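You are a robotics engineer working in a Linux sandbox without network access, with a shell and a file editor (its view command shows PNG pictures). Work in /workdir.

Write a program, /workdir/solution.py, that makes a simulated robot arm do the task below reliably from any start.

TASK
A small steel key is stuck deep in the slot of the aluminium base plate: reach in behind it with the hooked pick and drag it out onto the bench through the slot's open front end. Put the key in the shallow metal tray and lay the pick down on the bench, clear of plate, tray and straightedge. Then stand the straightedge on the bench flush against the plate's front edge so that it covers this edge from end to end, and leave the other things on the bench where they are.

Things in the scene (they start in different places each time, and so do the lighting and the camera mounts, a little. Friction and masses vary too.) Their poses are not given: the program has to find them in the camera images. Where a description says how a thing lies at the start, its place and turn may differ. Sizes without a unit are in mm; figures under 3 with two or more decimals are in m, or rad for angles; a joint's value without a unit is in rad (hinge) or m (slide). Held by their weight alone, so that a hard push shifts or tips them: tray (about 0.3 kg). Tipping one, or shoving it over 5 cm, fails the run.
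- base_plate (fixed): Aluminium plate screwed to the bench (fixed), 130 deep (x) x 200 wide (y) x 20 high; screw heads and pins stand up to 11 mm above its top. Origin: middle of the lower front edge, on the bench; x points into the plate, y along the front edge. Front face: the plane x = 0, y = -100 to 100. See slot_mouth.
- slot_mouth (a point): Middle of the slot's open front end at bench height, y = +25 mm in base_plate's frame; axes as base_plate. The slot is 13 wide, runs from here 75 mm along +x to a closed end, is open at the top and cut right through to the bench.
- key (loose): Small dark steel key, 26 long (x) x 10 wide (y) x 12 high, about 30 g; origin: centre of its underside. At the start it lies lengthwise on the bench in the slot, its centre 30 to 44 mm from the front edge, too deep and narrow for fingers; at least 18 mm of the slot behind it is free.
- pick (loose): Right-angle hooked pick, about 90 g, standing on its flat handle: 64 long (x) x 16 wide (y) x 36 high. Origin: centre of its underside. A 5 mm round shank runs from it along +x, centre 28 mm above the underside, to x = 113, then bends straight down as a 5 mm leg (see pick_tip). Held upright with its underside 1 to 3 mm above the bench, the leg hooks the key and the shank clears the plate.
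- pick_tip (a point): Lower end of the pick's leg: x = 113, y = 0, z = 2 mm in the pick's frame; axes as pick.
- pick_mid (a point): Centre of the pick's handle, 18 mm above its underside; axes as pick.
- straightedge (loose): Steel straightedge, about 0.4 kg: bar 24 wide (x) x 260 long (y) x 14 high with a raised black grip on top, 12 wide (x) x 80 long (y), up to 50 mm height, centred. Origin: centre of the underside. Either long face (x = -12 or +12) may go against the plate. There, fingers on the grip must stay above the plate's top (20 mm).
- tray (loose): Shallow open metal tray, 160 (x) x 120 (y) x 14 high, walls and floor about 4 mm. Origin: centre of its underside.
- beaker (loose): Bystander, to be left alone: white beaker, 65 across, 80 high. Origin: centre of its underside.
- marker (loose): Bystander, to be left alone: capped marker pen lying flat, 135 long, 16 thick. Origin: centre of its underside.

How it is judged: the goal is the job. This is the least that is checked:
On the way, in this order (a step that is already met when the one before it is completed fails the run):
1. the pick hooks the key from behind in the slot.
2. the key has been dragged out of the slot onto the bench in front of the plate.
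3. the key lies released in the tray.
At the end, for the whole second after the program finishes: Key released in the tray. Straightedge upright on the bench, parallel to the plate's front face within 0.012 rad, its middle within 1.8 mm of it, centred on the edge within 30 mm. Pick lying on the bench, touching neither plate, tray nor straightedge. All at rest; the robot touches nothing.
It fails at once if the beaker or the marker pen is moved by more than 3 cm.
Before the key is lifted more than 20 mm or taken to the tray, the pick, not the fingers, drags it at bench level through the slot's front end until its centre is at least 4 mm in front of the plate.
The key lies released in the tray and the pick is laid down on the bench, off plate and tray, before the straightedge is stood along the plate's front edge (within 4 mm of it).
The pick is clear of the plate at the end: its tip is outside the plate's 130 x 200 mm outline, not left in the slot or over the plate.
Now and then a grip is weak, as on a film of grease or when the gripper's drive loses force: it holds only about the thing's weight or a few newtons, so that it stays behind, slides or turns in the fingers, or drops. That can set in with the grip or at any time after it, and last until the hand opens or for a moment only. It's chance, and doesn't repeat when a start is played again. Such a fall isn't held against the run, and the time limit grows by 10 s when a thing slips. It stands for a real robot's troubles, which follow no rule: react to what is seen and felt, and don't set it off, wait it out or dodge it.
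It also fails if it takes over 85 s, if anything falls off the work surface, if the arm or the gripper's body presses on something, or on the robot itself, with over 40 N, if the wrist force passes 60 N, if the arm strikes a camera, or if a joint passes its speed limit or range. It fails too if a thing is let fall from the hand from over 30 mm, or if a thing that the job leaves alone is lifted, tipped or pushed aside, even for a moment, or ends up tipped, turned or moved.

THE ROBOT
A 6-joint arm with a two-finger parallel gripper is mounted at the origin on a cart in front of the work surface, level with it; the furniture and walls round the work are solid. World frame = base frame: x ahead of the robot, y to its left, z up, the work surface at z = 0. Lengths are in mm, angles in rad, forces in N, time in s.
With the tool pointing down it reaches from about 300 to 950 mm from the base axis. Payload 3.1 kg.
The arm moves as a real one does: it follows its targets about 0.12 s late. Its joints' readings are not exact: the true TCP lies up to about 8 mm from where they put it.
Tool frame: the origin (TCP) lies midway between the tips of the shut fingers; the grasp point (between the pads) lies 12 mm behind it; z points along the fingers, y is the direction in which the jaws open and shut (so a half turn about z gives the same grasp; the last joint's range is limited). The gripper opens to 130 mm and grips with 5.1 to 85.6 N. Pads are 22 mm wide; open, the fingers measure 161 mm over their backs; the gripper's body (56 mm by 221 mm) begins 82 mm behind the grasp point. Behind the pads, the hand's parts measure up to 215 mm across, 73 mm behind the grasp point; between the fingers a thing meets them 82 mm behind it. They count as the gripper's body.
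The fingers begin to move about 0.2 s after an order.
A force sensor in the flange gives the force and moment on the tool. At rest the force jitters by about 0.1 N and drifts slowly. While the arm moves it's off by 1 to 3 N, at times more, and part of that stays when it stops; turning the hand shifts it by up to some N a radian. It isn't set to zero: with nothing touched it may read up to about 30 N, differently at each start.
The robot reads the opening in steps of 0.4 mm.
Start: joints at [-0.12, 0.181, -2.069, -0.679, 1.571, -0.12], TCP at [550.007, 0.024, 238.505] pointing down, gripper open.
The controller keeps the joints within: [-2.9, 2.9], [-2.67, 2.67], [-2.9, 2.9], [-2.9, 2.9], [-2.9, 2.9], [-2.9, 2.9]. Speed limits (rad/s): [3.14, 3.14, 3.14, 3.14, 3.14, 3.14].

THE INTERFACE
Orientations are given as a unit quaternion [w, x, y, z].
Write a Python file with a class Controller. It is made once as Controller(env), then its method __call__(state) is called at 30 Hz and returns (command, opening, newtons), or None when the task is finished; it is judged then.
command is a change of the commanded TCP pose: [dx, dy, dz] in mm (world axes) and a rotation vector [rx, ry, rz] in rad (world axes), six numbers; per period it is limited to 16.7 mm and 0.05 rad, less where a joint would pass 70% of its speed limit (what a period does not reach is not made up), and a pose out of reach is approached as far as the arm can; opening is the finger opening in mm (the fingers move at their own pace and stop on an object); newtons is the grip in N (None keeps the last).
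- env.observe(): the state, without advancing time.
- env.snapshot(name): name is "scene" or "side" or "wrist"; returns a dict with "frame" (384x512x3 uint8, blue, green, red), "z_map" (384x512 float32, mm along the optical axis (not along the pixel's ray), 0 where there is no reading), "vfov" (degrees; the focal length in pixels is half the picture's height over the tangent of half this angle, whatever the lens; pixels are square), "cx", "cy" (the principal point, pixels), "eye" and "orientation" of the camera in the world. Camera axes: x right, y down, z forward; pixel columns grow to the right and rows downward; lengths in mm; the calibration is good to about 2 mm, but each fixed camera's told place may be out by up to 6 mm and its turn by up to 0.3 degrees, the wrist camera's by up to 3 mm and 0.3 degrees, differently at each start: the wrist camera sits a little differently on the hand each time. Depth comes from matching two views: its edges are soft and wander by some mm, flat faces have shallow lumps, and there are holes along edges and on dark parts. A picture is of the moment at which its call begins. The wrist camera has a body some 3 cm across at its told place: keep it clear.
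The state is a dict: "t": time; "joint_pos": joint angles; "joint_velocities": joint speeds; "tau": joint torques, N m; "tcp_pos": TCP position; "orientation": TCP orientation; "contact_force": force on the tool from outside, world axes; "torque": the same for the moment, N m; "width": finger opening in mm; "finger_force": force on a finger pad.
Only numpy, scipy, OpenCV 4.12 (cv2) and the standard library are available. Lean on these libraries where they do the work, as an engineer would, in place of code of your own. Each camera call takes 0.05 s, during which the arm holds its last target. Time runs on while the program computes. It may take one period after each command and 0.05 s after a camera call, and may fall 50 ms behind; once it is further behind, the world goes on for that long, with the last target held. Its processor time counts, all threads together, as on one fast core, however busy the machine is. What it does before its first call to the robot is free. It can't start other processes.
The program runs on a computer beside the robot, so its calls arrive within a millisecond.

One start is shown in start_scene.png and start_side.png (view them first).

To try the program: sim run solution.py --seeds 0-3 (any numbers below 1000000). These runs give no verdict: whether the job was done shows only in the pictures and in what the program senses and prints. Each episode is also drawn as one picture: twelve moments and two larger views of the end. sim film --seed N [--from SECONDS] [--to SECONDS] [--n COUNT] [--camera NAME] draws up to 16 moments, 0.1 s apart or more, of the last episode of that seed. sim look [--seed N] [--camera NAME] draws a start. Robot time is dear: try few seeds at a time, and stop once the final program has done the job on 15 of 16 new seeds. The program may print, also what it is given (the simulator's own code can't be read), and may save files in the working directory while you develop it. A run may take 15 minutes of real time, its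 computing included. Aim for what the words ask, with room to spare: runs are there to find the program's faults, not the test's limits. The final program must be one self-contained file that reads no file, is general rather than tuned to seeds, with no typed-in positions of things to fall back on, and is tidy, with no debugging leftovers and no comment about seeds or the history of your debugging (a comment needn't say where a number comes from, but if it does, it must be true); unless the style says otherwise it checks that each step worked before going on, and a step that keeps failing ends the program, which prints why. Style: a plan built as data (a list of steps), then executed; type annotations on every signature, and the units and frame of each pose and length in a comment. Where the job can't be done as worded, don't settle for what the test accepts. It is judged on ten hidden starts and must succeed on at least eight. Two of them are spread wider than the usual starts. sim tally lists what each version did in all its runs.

View /workdir/start_scene.png

View /workdir/start_side.png

```bash
cd /workdir; ls -la; sim --help; sim run --help; sim look --help; sim film --help; nproc; python3 -V
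```

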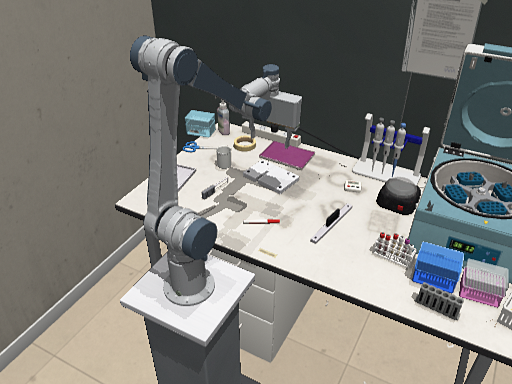

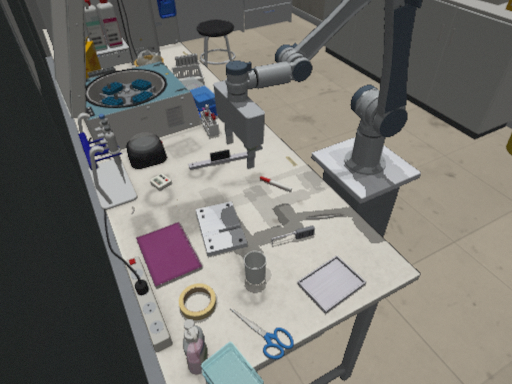

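```text
total 608
drwxr-xr-x  3 agent agent   4096 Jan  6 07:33 .
drwxr-xr-x 23 root  root    4096 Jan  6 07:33 ..
drwxr-xr-x  2 agent agent   4096 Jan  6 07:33 pics
-rw-r--r--  1 agent agent 298078 Jan  1  1970 start_scene.png
-rw-r--r--  1 agent agent 307234 Jan  1  1970 start_side.png
usage: sim [-h] {run,look,film,tally} ...

positional arguments:
  {run,look,film,tally}

options:
  -h, --help            show this help message and exit
usage: sim run [-h] [--seeds SEEDS] [--film] program

positional arguments:
  program

options:
  -h, --help     show this help message and exit
  --seeds SEEDS
  --film
usage: sim look [-h] [--seed SEED] [--camera CAMERA]

options:
  -h, --help       show this help message and exit
  --seed SEED
  --camera CAMERA
usage: sim film [-h] [--seed SEED] [--from START] [--to STOP] [--n N]
                [--camera CAMERA]

options:
  -h, --help       show this help message and exit
  --seed SEED
  --from START
  --to STOP
  --n N
  --camera CAMERA
4
Python 3.13.15
```

```bash
cd /workdir; for s in 1 2 3 4 5 6; do sim look --seed $s --camera side; done; sim look --seed 1 --camera wrist; ls pics; sim tally; python3 -c "import matplotlib; print(matplotlib.__version__)"; python3 -c "import scipy,numpy; print(scipy.__version__,numpy.__version__)"
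```

```text
picture: /workdir/pics/look_1.png
picture: /workdir/pics/look_2.png
picture: /workdir/pics/look_3.png
picture: /workdir/pics/look_4.png
picture: /workdir/pics/look_5.png
picture: /workdir/pics/look_6.png
picture: /workdir/pics/look_7.png
look_1.png
look_2.png
look_3.png
look_4.png
look_5.png
look_6.png
look_7.png
no runs yet
1.16.1 2.3.5
Traceback (most recent call last):
  File "<string>", line 1, in <module>
    import matplotlib; print(matplotlib.__version__)
    ^^^^^^^^^^^^^^^^^
ModuleNotFoundError: No module named 'matplotlib'
```

```bash
cd /workdir; python3 -c "
import cv2,numpy as np
im=[cv2.imread(f'pics/look_{i}.png') for i in range(1,8)]
print([i.shape for i in im])
cv2.imwrite('m.png',np.vstack([np.hstack(im[:3]),np.hstack(im[3:6])]))"
```

View /workdir/m.png

View /workdir/pics/look_7.png

```text
[(384, 512, 3), (384, 512, 3), (384, 512, 3), (384, 512, 3), (384, 512, 3), (384, 512, 3), (384, 512, 3)]
```

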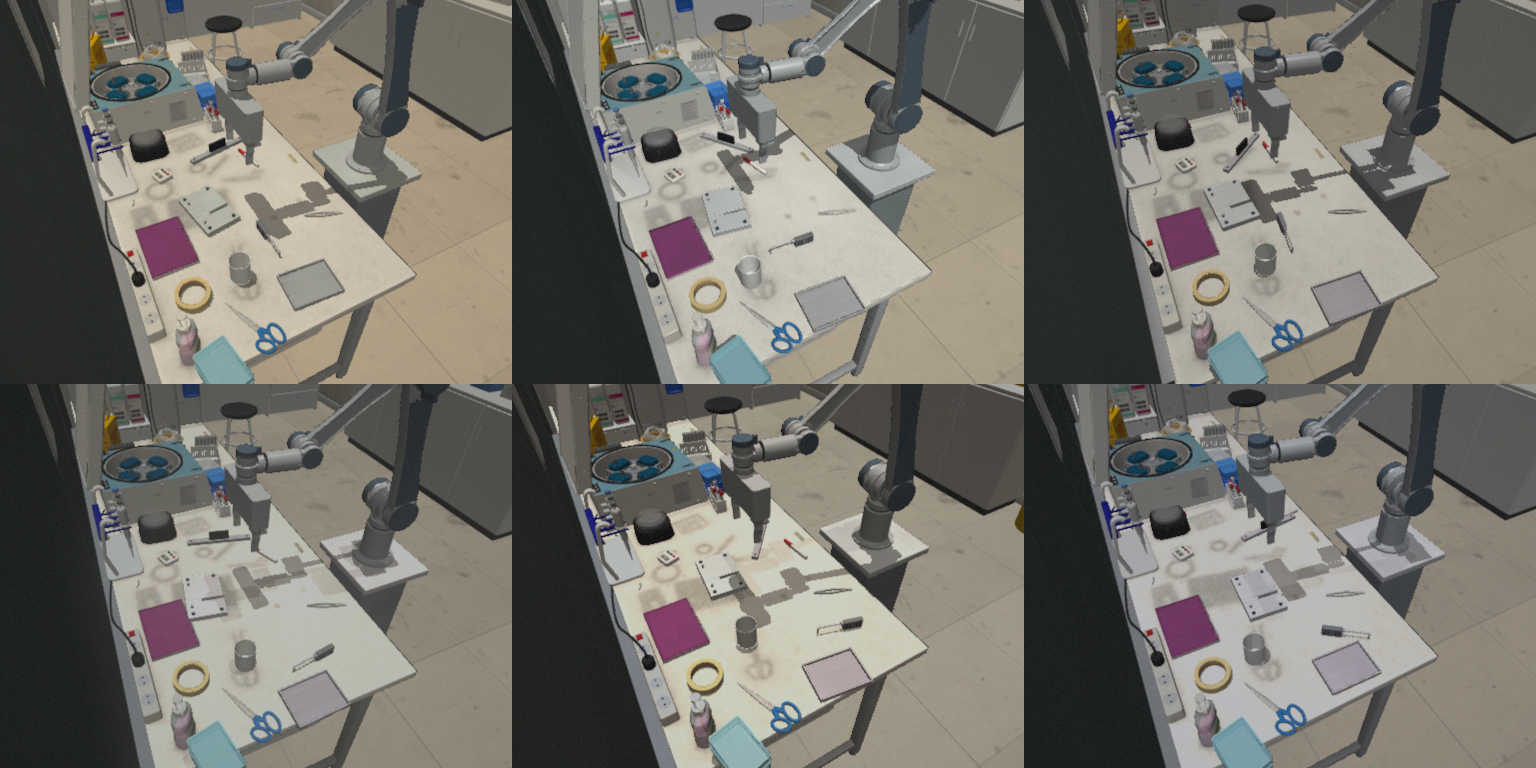

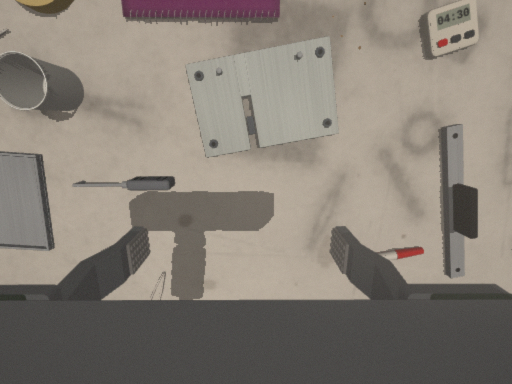

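```bash
cd /workdir; mkdir -p data; cat > cap.py <<'E'
import numpy as np, pickle, time
from scipy.spatial.transform import Rotation as R
def rot(q): return R.from_quat([q[1],q[2],q[3],q[0]])
class Controller:
    def __init__(s,env):
        s.env=env; s.g=s.run(); s.rec=[]; s.log=[]; s.w=130
    def snap(s,n):
        d=dict(s.env.snapshot(n)); d['name']=n; d['state']=s.env.observe(); s.rec.append(d)
    def go(s,p,yaw=0,hold=14):
        Rt=R.from_euler('z',yaw)*s.R0
        p0=s.p.copy(); dr=(Rt*s.R.inv()).as_rotvec()
        n=int(max(np.linalg.norm(p-p0)/10,np.linalg.norm(dr)/0.03,6)*1.5)
        u=np.linspace(0,1,n+1); u=u*u*(3-2*u)
        for d in np.diff(u): yield (np.r_[(p-p0)*d,dr*d],s.w,None)
        s.p=np.array(p,float); s.R=Rt
        for i in range(hold): yield (np.zeros(6),s.w,None)
    def run(s):
        st=s.env.observe(); print(st)
        s.p=np.array(st['tcp_pos']); s.R0=s.R=rot(st['orientation'])
        for n in ['scene','side','wrist','wrist']: s.snap(n)
        print({k:v for k,v in s.rec[-1].items() if k not in('frame','z_map','state')})
        for p,y in [((480,250,240),0),((480,-200,240),0),((550,30,120),0),((550,30,60),0),((550,30,120),1.57)]:
            yield from s.go(np.array(p,float),y); s.snap('wrist'); print(s.st['t'],s.st['tcp_pos'],s.st['joint_pos'])
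        s.w=0
        yield from s.go(s.p,1.57,30); s.snap('wrist')
        pickle.dump((s.rec,s.log),open(f'data/cap_{time.time():.3f}.pkl','wb'))
    def __call__(s,st):
        s.st=st; s.log.append(st)
        return next(s.g,None)
E
time sim run cap.py --seeds 1-2; ls data
```

```text
seed 1: ran (13.17 s)
  peaks (forces smoothed over 0.04 s; joint_speed as a share of its limit): {'wrist_N': 3.1, 'joint_speed': 0.29}
  printed:
    {'t': 0.0, 'joint_pos': array([-0.12002039,  0.1808214 , -2.06938231, -0.67680121,  1.57308376,
           -0.12005788]), 'joint_velocities': array([-1.48829390e-04,  7.24561876e-05, -2.00490997e-04,  5.67019621e-04,
            8.00173789e-04,  5.15616933e-04]), 'tau': array([ 1.52241506e-02, -2.63535907e+01,  1.86333378e+01, -4.48747054e+00,
            9.11630173e-03,  1.39280601e-02]), 'tcp_pos': array([549.4280749 ,   0.70026287, 237.98168212]), 'orientation': array([-1.29153010e-03,  9.99998497e-01,  1.72503924e-05, -1.15674139e-03]), 'contact_force': array([ 0.96579828, -6.50910134, -2.90694942]), 'torque': array([-0.00629186,  0.0498274 , -0.09532489]), 'finger_force': 0.0, 'width': 130.476}
    {'vfov': 71.41935255800314, 'cx': 252.54401136669472, 'cy': 196.518447518678, 'eye': array([631.25116872,  -7.37606542, 416.4102271 ]), 'orientation': array([ 0.09819809,  0.7002939 , -0.69990371, -0.10040108]), 'name': 'wrist'}
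    1.9333 [480.34250233 249.64768762 240.56362897] [ 0.35704707  0.1610358  -2.08740484 -0.67779891  1.57120139  0.35706276]
    4.6833 [ 480.52036377 -200.67834781  240.52164047] [-0.52244694  0.12110067 -2.13713281 -0.68746493  1.57060292 -0.52319602]
    6.5333 [550.51554383  29.63034032 120.5858292 ] [-0.06629503  0.41279997 -2.22342192 -1.0654617   1.57126627 -0.06558473]
    7.35 [551.32668246  28.55691027  61.22915568] [-0.06780206  0.56269943 -2.26656432 -1.2602853   1.57048462 -0.06639409]
    10.4667 [550.46140616  29.41957899 120.40005616] [-0.06657263  0.41313162 -2.22356978 -1.06571878  1.57101302 -1.63787935]
seed 2: ran (13.17 s)
  peaks (forces smoothed over 0.04 s; joint_speed as a share of its limit): {'wrist_N': 3.1, 'joint_speed': 0.29}
  printed:
    {'t': 0.0, 'joint_pos': array([-0.11998231,  0.18082236, -2.06936411, -0.67677569,  1.57305297,
           -0.12003517]), 'joint_velocities': array([-0.00022288, -0.0002983 ,  0.00068422,  0.00080599,  0.00051244,
           -0.00043916]), 'tau': array([ 1.20380775e-02, -2.63667597e+01,  1.86253597e+01, -4.48998703e+00,
           -6.03709573e-03, -1.07459637e-02]), 'tcp_pos': array([549.42932396,   0.71344907, 237.98469237]), 'orientation': array([-1.27670943e-03,  9.99998509e-01,  2.49585489e-05, -1.16274202e-03]), 'contact_force': array([-0.26807048, -2.40329895, -9.69089348]), 'torque': array([ 0.16681468, -0.01575945,  0.00102529]), 'finger_force': 0.0, 'width': 130.476}
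    {'vfov': 71.41935255800314, 'cx': 252.54401136669472, 'cy': 196.518447518678, 'eye': array([631.25262837,  -7.38037962, 416.41044874]), 'orientation': array([ 0.09819809,  0.7002939 , -0.69990371, -0.10040108]), 'name': 'wrist'}
    1.9333 [480.35653189 249.64413526 240.5575439 ] [ 0.3570385   0.16106285 -2.08740837 -0.67785197  1.57118657  0.35700511]
    4.6833 [ 480.50147216 -200.69518535  240.49666957] [-0.52249094  0.12112668 -2.13716456 -0.68748104  1.57059765 -0.52320889]
    6.5333 [550.53602965  29.62440485 120.60058704] [-0.06630836  0.41279818 -2.22339916 -1.06549121  1.57127744 -0.06567322]
    7.35 [551.30907136  28.54987768  61.20779698] [-0.0678144   0.56272811 -2.26659269 -1.26030004  1.57047871 -0.06638489]
    10.4667 [550.47647475  29.40511287 120.39862877] [-0.06658265  0.41315509 -2.22353056 -1.06570481  1.57098054 -1.63787565]
seed 1 drawn, picture: /workdir/pics/film_2_1.png
seed 2 drawn, picture: /workdir/pics/film_2_2.png
2 run
cap_1799220891.902.pkl
cap_1799220892.019.pkl

real	0m14.413s
user	0m0.027s
sys	0m0.008s
```

```bash
cd /workdir; cat > viz.py <<'E'
import numpy as np,cv2,pickle,glob,sys
from scipy.spatial.transform import Rotation as R
def rot(q): return R.from_quat([q[1],q[2],q[3],q[0]])
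def cloud(d):
    f=192/np.tan(np.radians(d['vfov'])/2); v,u=np.mgrid[:384,:512]
    z=d['z_map']; P=np.dstack([(u-d['cx'])/f*z,(v-d['cy'])/f*z,z])
    return P@rot(d['orientation']).as_matrix().T+d['eye']
def hm(d,lo=-10,hi=50):
    P=cloud(d); im=cv2.applyColorMap(np.clip((P[...,2]-lo)/(hi-lo)*255,0,255).astype(np.uint8),cv2.COLORMAP_TURBO); im[d['z_map']==0]=0; return im
E
python3 -c "
from viz import *
rec,log=pickle.load(open(sorted(glob.glob('data/cap*'))[0],'rb'))
for d in rec:
  s=d['state'];Rt=rot(s['orientation']);print(d['name'],d['vfov'],d['cx'],d['cy'],d['eye'],Rt.inv().apply(d['eye']-s['tcp_pos']),(Rt.inv()*rot(d['orientation'])).as_rotvec(),s['contact_force'],s['width'])
t=[np.hstack([d['frame'],hm(d)]) for d in rec]
cv2.imwrite('m.png',np.vstack([np.hstack([t[0],t[1]]),np.hstack([t[2],t[4]]),np.hstack([t[5],t[6]])]))
cv2.imwrite('m2.png',np.vstack([np.hstack([t[7],t[8]]),np.hstack([t[9],t[3]])]))
"
```

View /workdir/m.png

View /workdir/m2.png

```text
scene 43.86993616292813 261.4243732591875 193.82023695266483 [-795.25870931 -668.22881959 1148.2012628 ] [-1346.827005     666.50512668  -908.8034277 ] [0.83256482 0.50653102 1.0118091 ] [ 0.94983054 -6.4982092  -2.69596136] 130.476
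side 53.668591902046934 255.20776299475511 188.92284713780967 [930.81306342 875.20774882 957.9947214 ] [ 379.80612855 -876.32032181 -718.62409763] [ 0.24603409 -1.08753898 -2.47047539] [ 1.24197619 -6.54924322 -2.82764001] 130.476
wrist 71.41935255800314 252.54401136669472 196.518447518678 [631.2480667   -7.37598765 416.40303507] [  81.41112366    7.63476531 -178.60905314] [-0.21894102 -0.21985273  1.55952923] [ 1.08344073 -6.52628107 -2.90390193] 130.476
wrist 71.41935255800314 252.54401136669472 196.518447518678 [631.25116872  -7.37606542 416.4102271 ] [  81.40506344    7.57775363 -178.62432359] [-0.21891666 -0.21981362  1.55941413] [ 0.82721692 -6.61825087 -3.15026887] 130.476
wrist 71.41935255800314 252.54401136669472 196.518447518678 [561.76186904 241.96207175 419.17840644] [  81.37656726    7.62120677 -178.61159698] [-0.21889189 -0.21992185  1.5594529 ] [ 1.03181508 -6.68562996 -2.78652009] 130.083
wrist 71.41935255800314 252.54401136669472 196.518447518678 [ 561.93361271 -208.20435923  419.12790721] [  81.39328419    7.59710097 -178.59838458] [-0.21898941 -0.2198593   1.55947359] [ 0.69760855 -6.1292622  -3.09971159] 130.083
wrist 71.41935255800314 252.54401136669472 196.518447518678 [631.90780954  21.88723755 299.20250817] [  81.3844121     7.59475944 -178.61170894] [-0.21884827 -0.21994697  1.55942385] [ 0.50154183 -6.58009355 -2.84357329] 130.083
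wrist 71.41935255800314 252.54401136669472 196.518447518678 [632.39261226  20.91264617 239.967582  ] [  81.50347471    7.84801376 -178.69831146] [-0.21893049 -0.21955469  1.55994747] [ 1.15439896 -6.67195995 -2.46835747] 130.083
wrist 71.41935255800314 252.54401136669472 196.518447518678 [558.07124751 110.7876073  299.02253926] [  81.41324729    7.60819056 -178.59320779] [-0.21890658 -0.21984714  1.55947701] [ 2.23440068  1.45622115 -2.94453379] 130.083
wrist 71.41935255800314 252.54401136669472 196.518447518678 [558.25144112 110.76305461 299.13788326] [  81.38822376    7.61895959 -178.62187821] [-0.21896952 -0.21984412  1.5595195 ] [ 2.31764579  1.64085847 -3.40732643] 0.393
```

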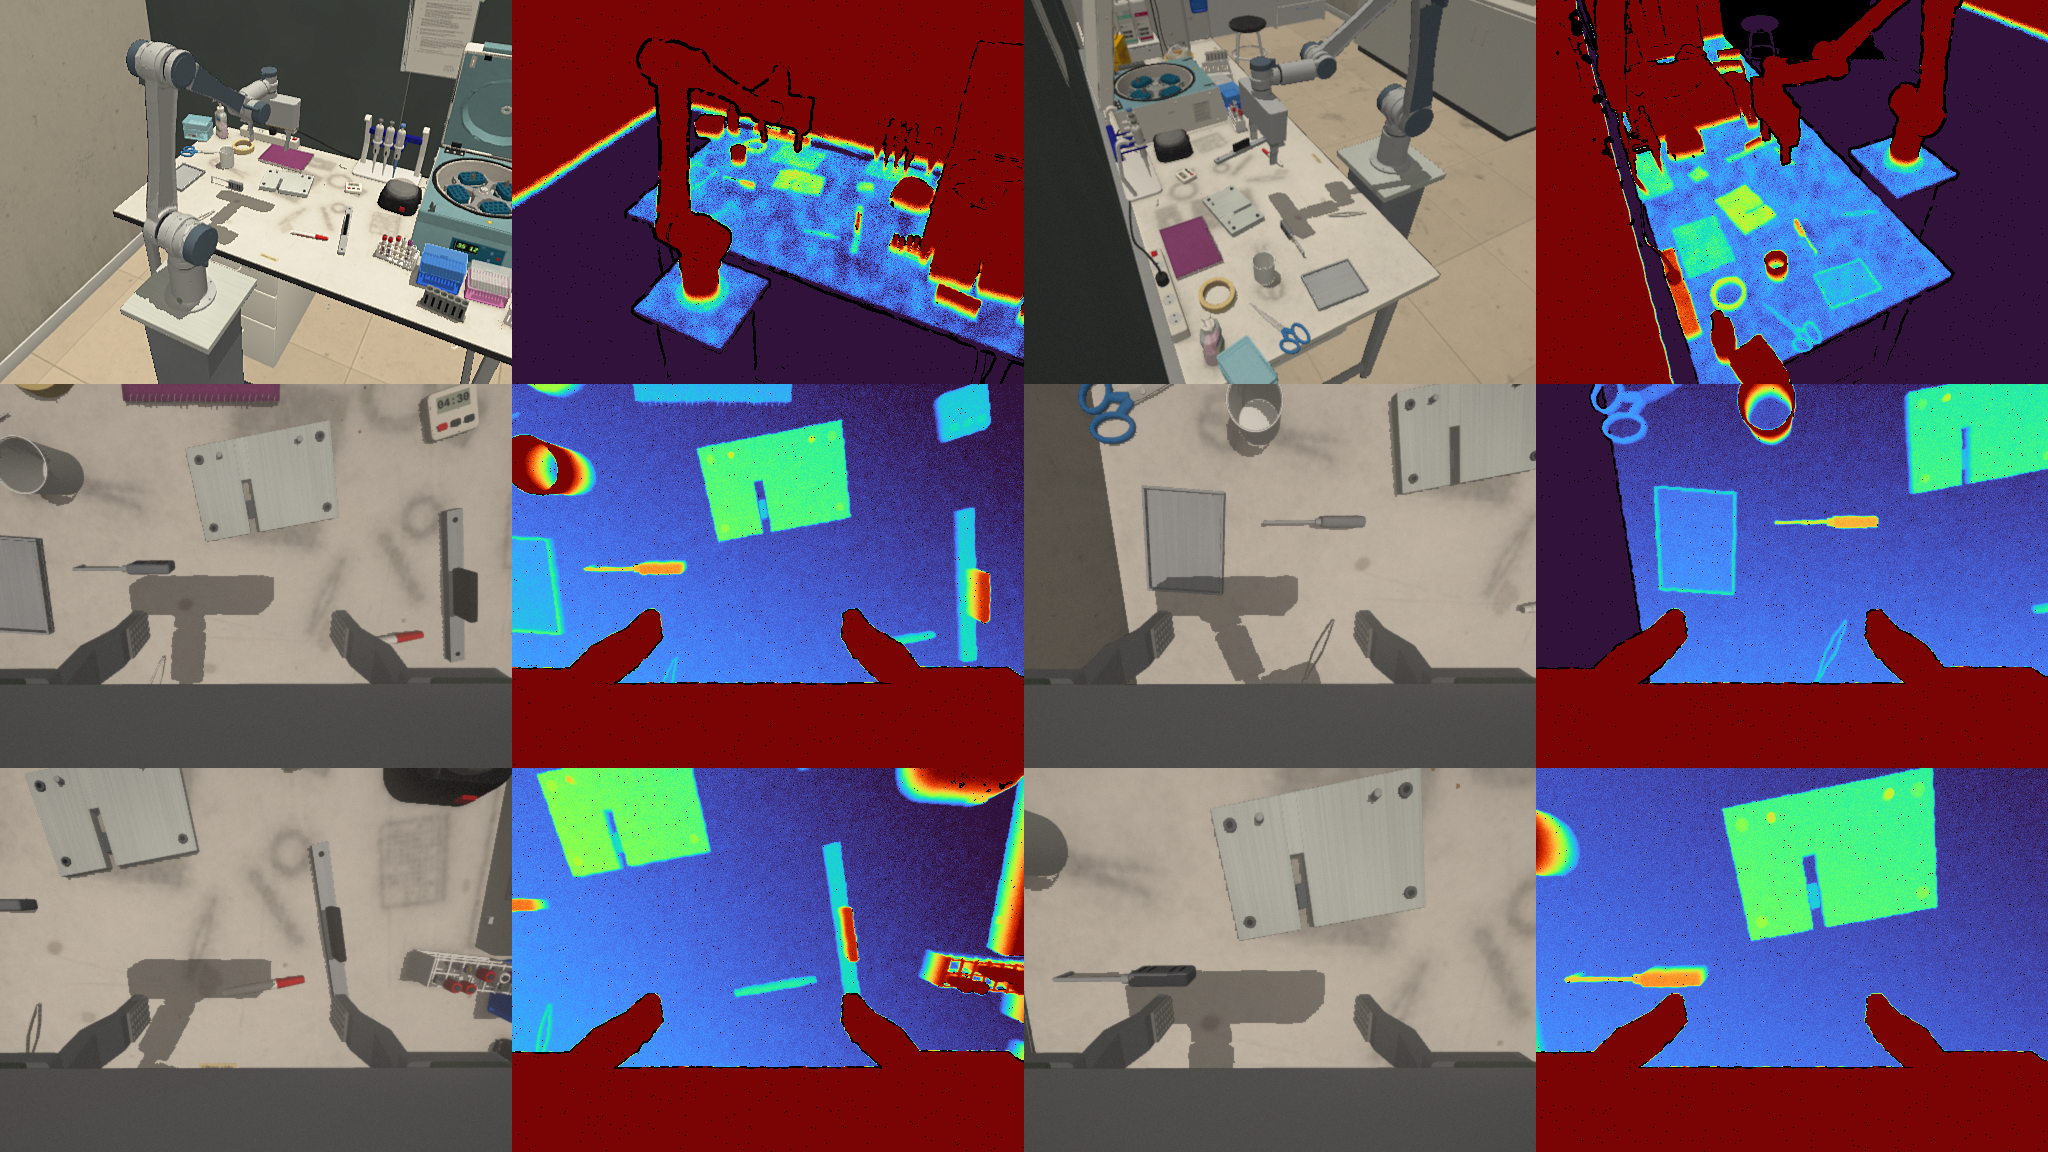

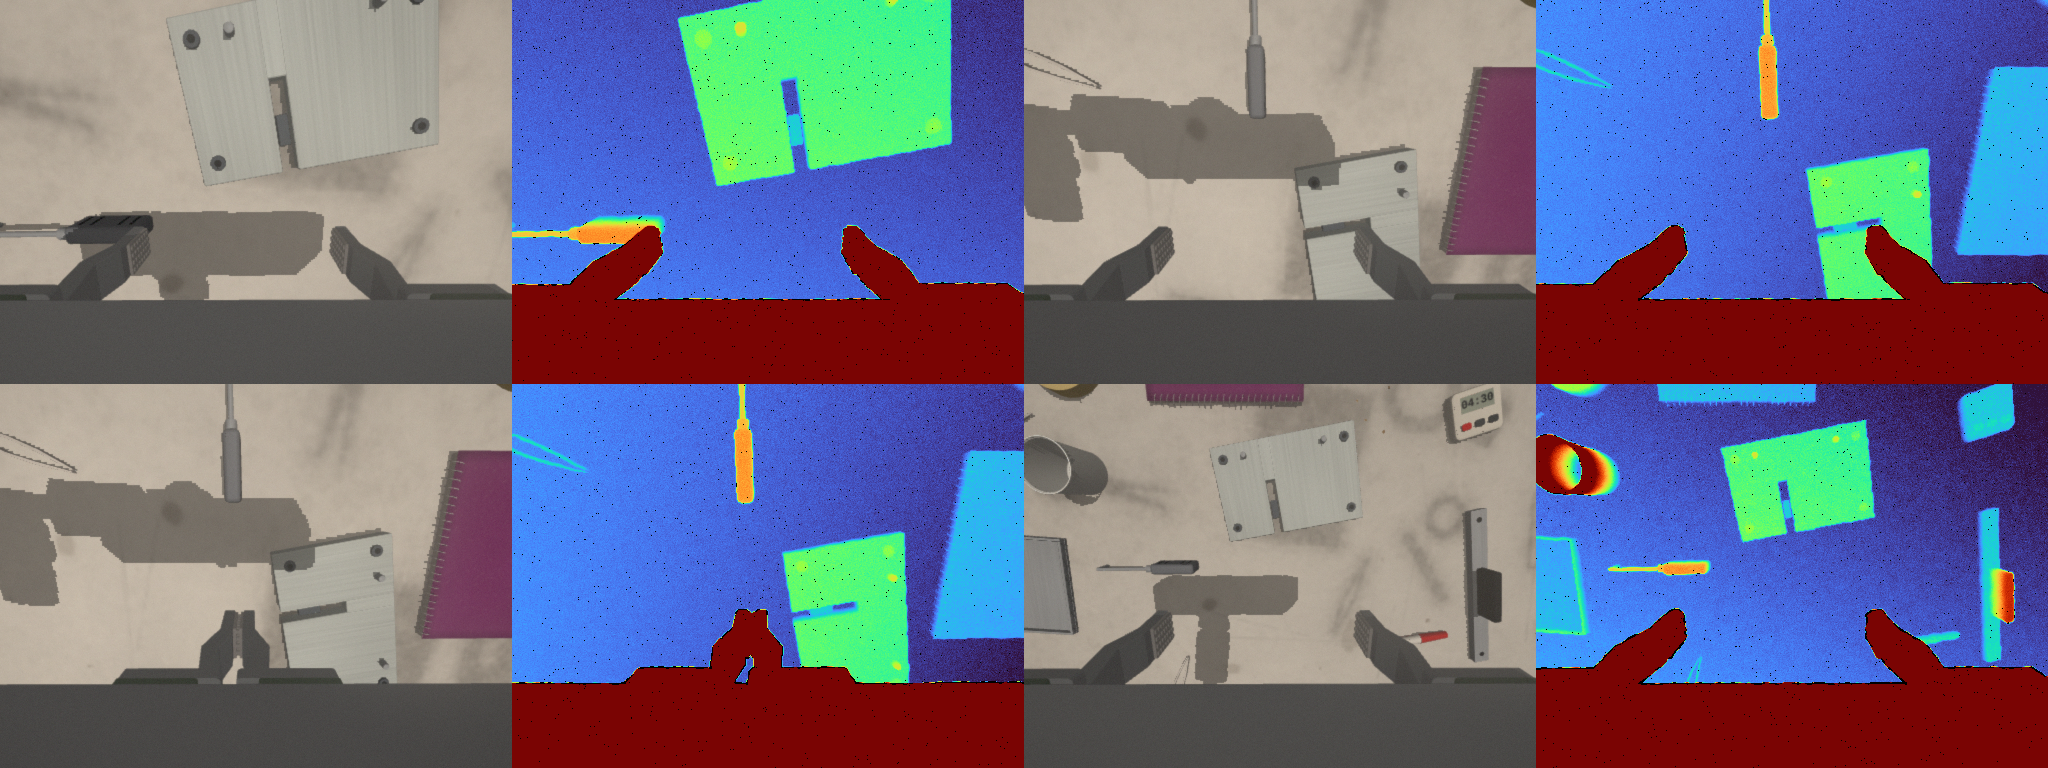

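```bash
cd /workdir; cat > an.py <<'E'
from viz import *
ims=[]
for f in sorted(glob.glob('data/cap*')):
  rec,log=pickle.load(open(f,'rb')); row=[]
  for d in rec:
    P=cloud(d); m=(d['z_map']>0)&(abs(P[...,2])<12)&(P[...,0]>300)&(P[...,0]<850)
    c=d['eye']*[1,1,0] if d['name']=='wrist' else np.array([550,0,0])
    A=np.dstack([P[...,:2]-c[:2],np.ones((384,512))])
    for t in (6,4,3,3):
      k=np.linalg.lstsq(A[m],P[m][:,2],rcond=None)[0]; r=P[...,2]-A@k; m=(abs(r)<t)&(d['z_map']>0)
    pl=(abs(r-20)<3)&(np.hypot(P[...,0]-650,P[...,1])<100)
    print(d['name'],d['eye'].round(),k.round(4),r[m].std().round(2),np.median(r[pl]).round(2))
    row.append(cv2.applyColorMap(np.clip((cv2.medianBlur(r.astype(np.float32),5)+3)/6*255,0,255).astype(np.uint8),cv2.COLORMAP_TURBO))
  ims.append(np.hstack([row[i] for i in (2,4,6,7)]))
  print(np.array([np.r_[l['t'],l['tcp_pos'],l['contact_force']] for l in log[:60:3]]).round(1))
cv2.imwrite('m.png',np.vstack(ims))
d=rec[7]
cv2.imwrite('m2.png',cv2.resize(np.hstack([d['frame'][:300,80:420],hm(d,-5,40)[:300,80:420]]),None,fx=3,fy=3,interpolation=cv2.INTER_NEAREST))
E
python3 an.py
```

View /workdir/m.png

View /workdir/m2.png

```text
scene [-795. -668. 1148.] [ 0.0025  0.003  -0.1609] 1.66 19.68
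side [931. 875. 958.] [-6.000e-04 -1.500e-03  8.644e-01] 1.57 19.83
wrist [631.  -7. 416.] [-0.0153  0.0088 -5.2085] 0.88 19.94
wrist [631.  -7. 416.] [-0.0153  0.0088 -5.2013] 0.87 19.96
wrist [562. 242. 419.] [-1.670e-02  2.400e-03 -5.139e+00] 0.92 19.95
wrist [ 562. -208.  419.] [-0.0116  0.0131 -4.8504] 0.85 19.96
wrist [632.  22. 299.] [-0.0156  0.0079 -4.8336] 0.74 19.98
wrist [632.  21. 240.] [-0.0156  0.0079 -4.57  ] 0.7 19.97
wrist [558. 111. 299.] [-0.0151  0.0038 -3.2698] 0.76 19.97
wrist [558. 111. 299.] [-0.0151  0.0037 -3.2707] 0.76 19.93
[[ 0.000e+00  5.494e+02  7.000e-01  2.380e+02  1.000e+00 -6.500e+00
  -2.900e+00]
 [ 3.000e-01  5.494e+02  7.000e-01  2.381e+02  8.000e-01 -6.600e+00
  -3.100e+00]
 [ 4.000e-01  5.492e+02  2.800e+00  2.393e+02  2.100e+00 -7.500e+00
  -2.200e+00]
 [ 5.000e-01  5.465e+02  1.490e+01  2.398e+02  1.400e+00 -7.100e+00
  -2.100e+00]
 [ 6.000e-01  5.412e+02  3.350e+01  2.396e+02  1.400e+00 -7.300e+00
  -3.000e+00]
 [ 7.000e-01  5.349e+02  5.660e+01  2.398e+02  1.500e+00 -7.200e+00
  -3.900e+00]
 [ 8.000e-01  5.276e+02  8.320e+01  2.401e+02  1.000e+00 -7.600e+00
  -2.800e+00]
 [ 9.000e-01  5.197e+02  1.120e+02  2.403e+02  1.100e+00 -6.600e+00
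  -2.900e+00]
 [ 1.000e+00  5.117e+02  1.413e+02  2.406e+02  1.100e+00 -7.300e+00
  -1.800e+00]
 [ 1.100e+00  5.027e+02  1.709e+02  2.407e+02  4.000e-01 -6.700e+00
  -2.900e+00]
 [ 1.200e+00  4.941e+02  1.981e+02  2.410e+02  9.000e-01 -6.800e+00
  -3.400e+00]
 [ 1.300e+00  4.879e+02  2.204e+02  2.416e+02  6.000e-01 -6.300e+00
  -1.700e+00]
 [ 1.400e+00  4.830e+02  2.373e+02  2.417e+02  1.100e+00 -5.700e+00
  -3.000e+00]
 [ 1.500e+00  4.804e+02  2.471e+02  2.415e+02  8.000e-01 -6.000e+00
  -3.100e+00]
 [ 1.600e+00  4.799e+02  2.497e+02  2.411e+02  9.000e-01 -6.300e+00
  -3.300e+00]
 [ 1.700e+00  4.801e+02  2.497e+02  2.408e+02  1.200e+00 -6.700e+00
  -2.900e+00]
 [ 1.800e+00  4.803e+02  2.497e+02  2.407e+02  1.000e+00 -6.800e+00
  -2.600e+00]
 [ 1.900e+00  4.803e+02  2.497e+02  2.406e+02  1.400e+00 -6.700e+00
  -2.900e+00]
 [ 2.000e+00  4.804e+02  2.496e+02  2.405e+02  1.100e+00 -6.400e+00
  -2.600e+00]
 [ 2.200e+00  4.810e+02  2.485e+02  2.406e+02  6.000e-01 -5.400e+00
  -3.100e+00]]
scene [-816. -687. 1154.] [2.1000e-03 4.7000e-03 2.6432e+00] 1.65 19.81
side [936. 870. 953.] [ 4.700e-03  3.900e-03 -6.677e+00] 1.57 19.68
wrist [631.  -7. 416.] [-1.3700e-02  5.1000e-03 -6.4397e+00] 0.85 19.97
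wrist [631.  -7. 416.] [-1.3800e-02  5.1000e-03 -6.4478e+00] 0.86 19.97
wrist [562. 242. 419.] [-1.5300e-02 -7.0000e-04 -6.3393e+00] 0.94 19.96
wrist [ 562. -208.  419.] [-0.0101  0.0096 -6.0595] 0.86 20.02
wrist [632.  22. 299.] [-1.4200e-02  4.4000e-03 -5.9263e+00] 0.74 19.98
wrist [632.  21. 240.] [-1.4100e-02  4.4000e-03 -5.6018e+00] 0.7 19.99
wrist [558. 111. 299.] [-0.0115  0.0051 -4.3355] 0.76 19.98
wrist [558. 111. 299.] [-0.0115  0.0051 -4.3336] 0.75 19.96
[[ 0.000e+00  5.494e+02  7.000e-01  2.380e+02 -3.000e-01 -2.400e+00
  -9.700e+00]
 [ 3.000e-01  5.495e+02  7.000e-01  2.381e+02 -2.000e-01 -2.700e+00
  -1.000e+01]
 [ 4.000e-01  5.492e+02  2.800e+00  2.393e+02  4.000e-01 -3.500e+00
  -9.800e+00]
 [ 5.000e-01  5.465e+02  1.490e+01  2.398e+02  0.000e+00 -4.200e+00
  -9.800e+00]
 [ 6.000e-01  5.412e+02  3.350e+01  2.396e+02 -4.000e-01 -3.500e+00
  -1.020e+01]
 [ 7.000e-01  5.349e+02  5.660e+01  2.398e+02  1.000e+00 -2.900e+00
  -9.400e+00]
 [ 8.000e-01  5.276e+02  8.320e+01  2.401e+02 -5.000e-01 -3.200e+00
  -8.400e+00]
 [ 9.000e-01  5.197e+02  1.119e+02  2.403e+02  3.000e-01 -3.600e+00
  -9.300e+00]
 [ 1.000e+00  5.117e+02  1.413e+02  2.406e+02 -3.000e-01 -2.200e+00
  -8.800e+00]
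 [ 1.100e+00  5.027e+02  1.709e+02  2.407e+02  5.000e-01 -3.000e+00
  -9.200e+00]
 [ 1.200e+00  4.941e+02  1.981e+02  2.410e+02 -1.100e+00 -3.000e+00
  -1.000e+01]
 [ 1.300e+00  4.879e+02  2.204e+02  2.416e+02 -3.000e-01 -3.200e+00
  -9.900e+00]
 [ 1.400e+00  4.830e+02  2.373e+02  2.417e+02 -1.000e-01 -2.300e+00
  -1.050e+01]
 [ 1.500e+00  4.803e+02  2.471e+02  2.415e+02 -1.000e-01 -2.200e+00
  -1.020e+01]
 [ 1.600e+00  4.799e+02  2.497e+02  2.411e+02 -2.000e-01 -2.600e+00
  -9.700e+00]
 [ 1.700e+00  4.801e+02  2.498e+02  2.409e+02 -3.000e-01 -3.100e+00
  -9.400e+00]
 [ 1.800e+00  4.803e+02  2.497e+02  2.407e+02 -5.000e-01 -3.000e+00
  -9.500e+00]
 [ 1.900e+00  4.803e+02  2.496e+02  2.406e+02 -3.000e-01 -2.800e+00
  -9.600e+00]
 [ 2.000e+00  4.804e+02  2.496e+02  2.405e+02 -2.000e-01 -2.900e+00
  -9.700e+00]
 [ 2.200e+00  4.810e+02  2.484e+02  2.405e+02 -8.000e-01 -2.500e+00
  -1.000e+01]]
```

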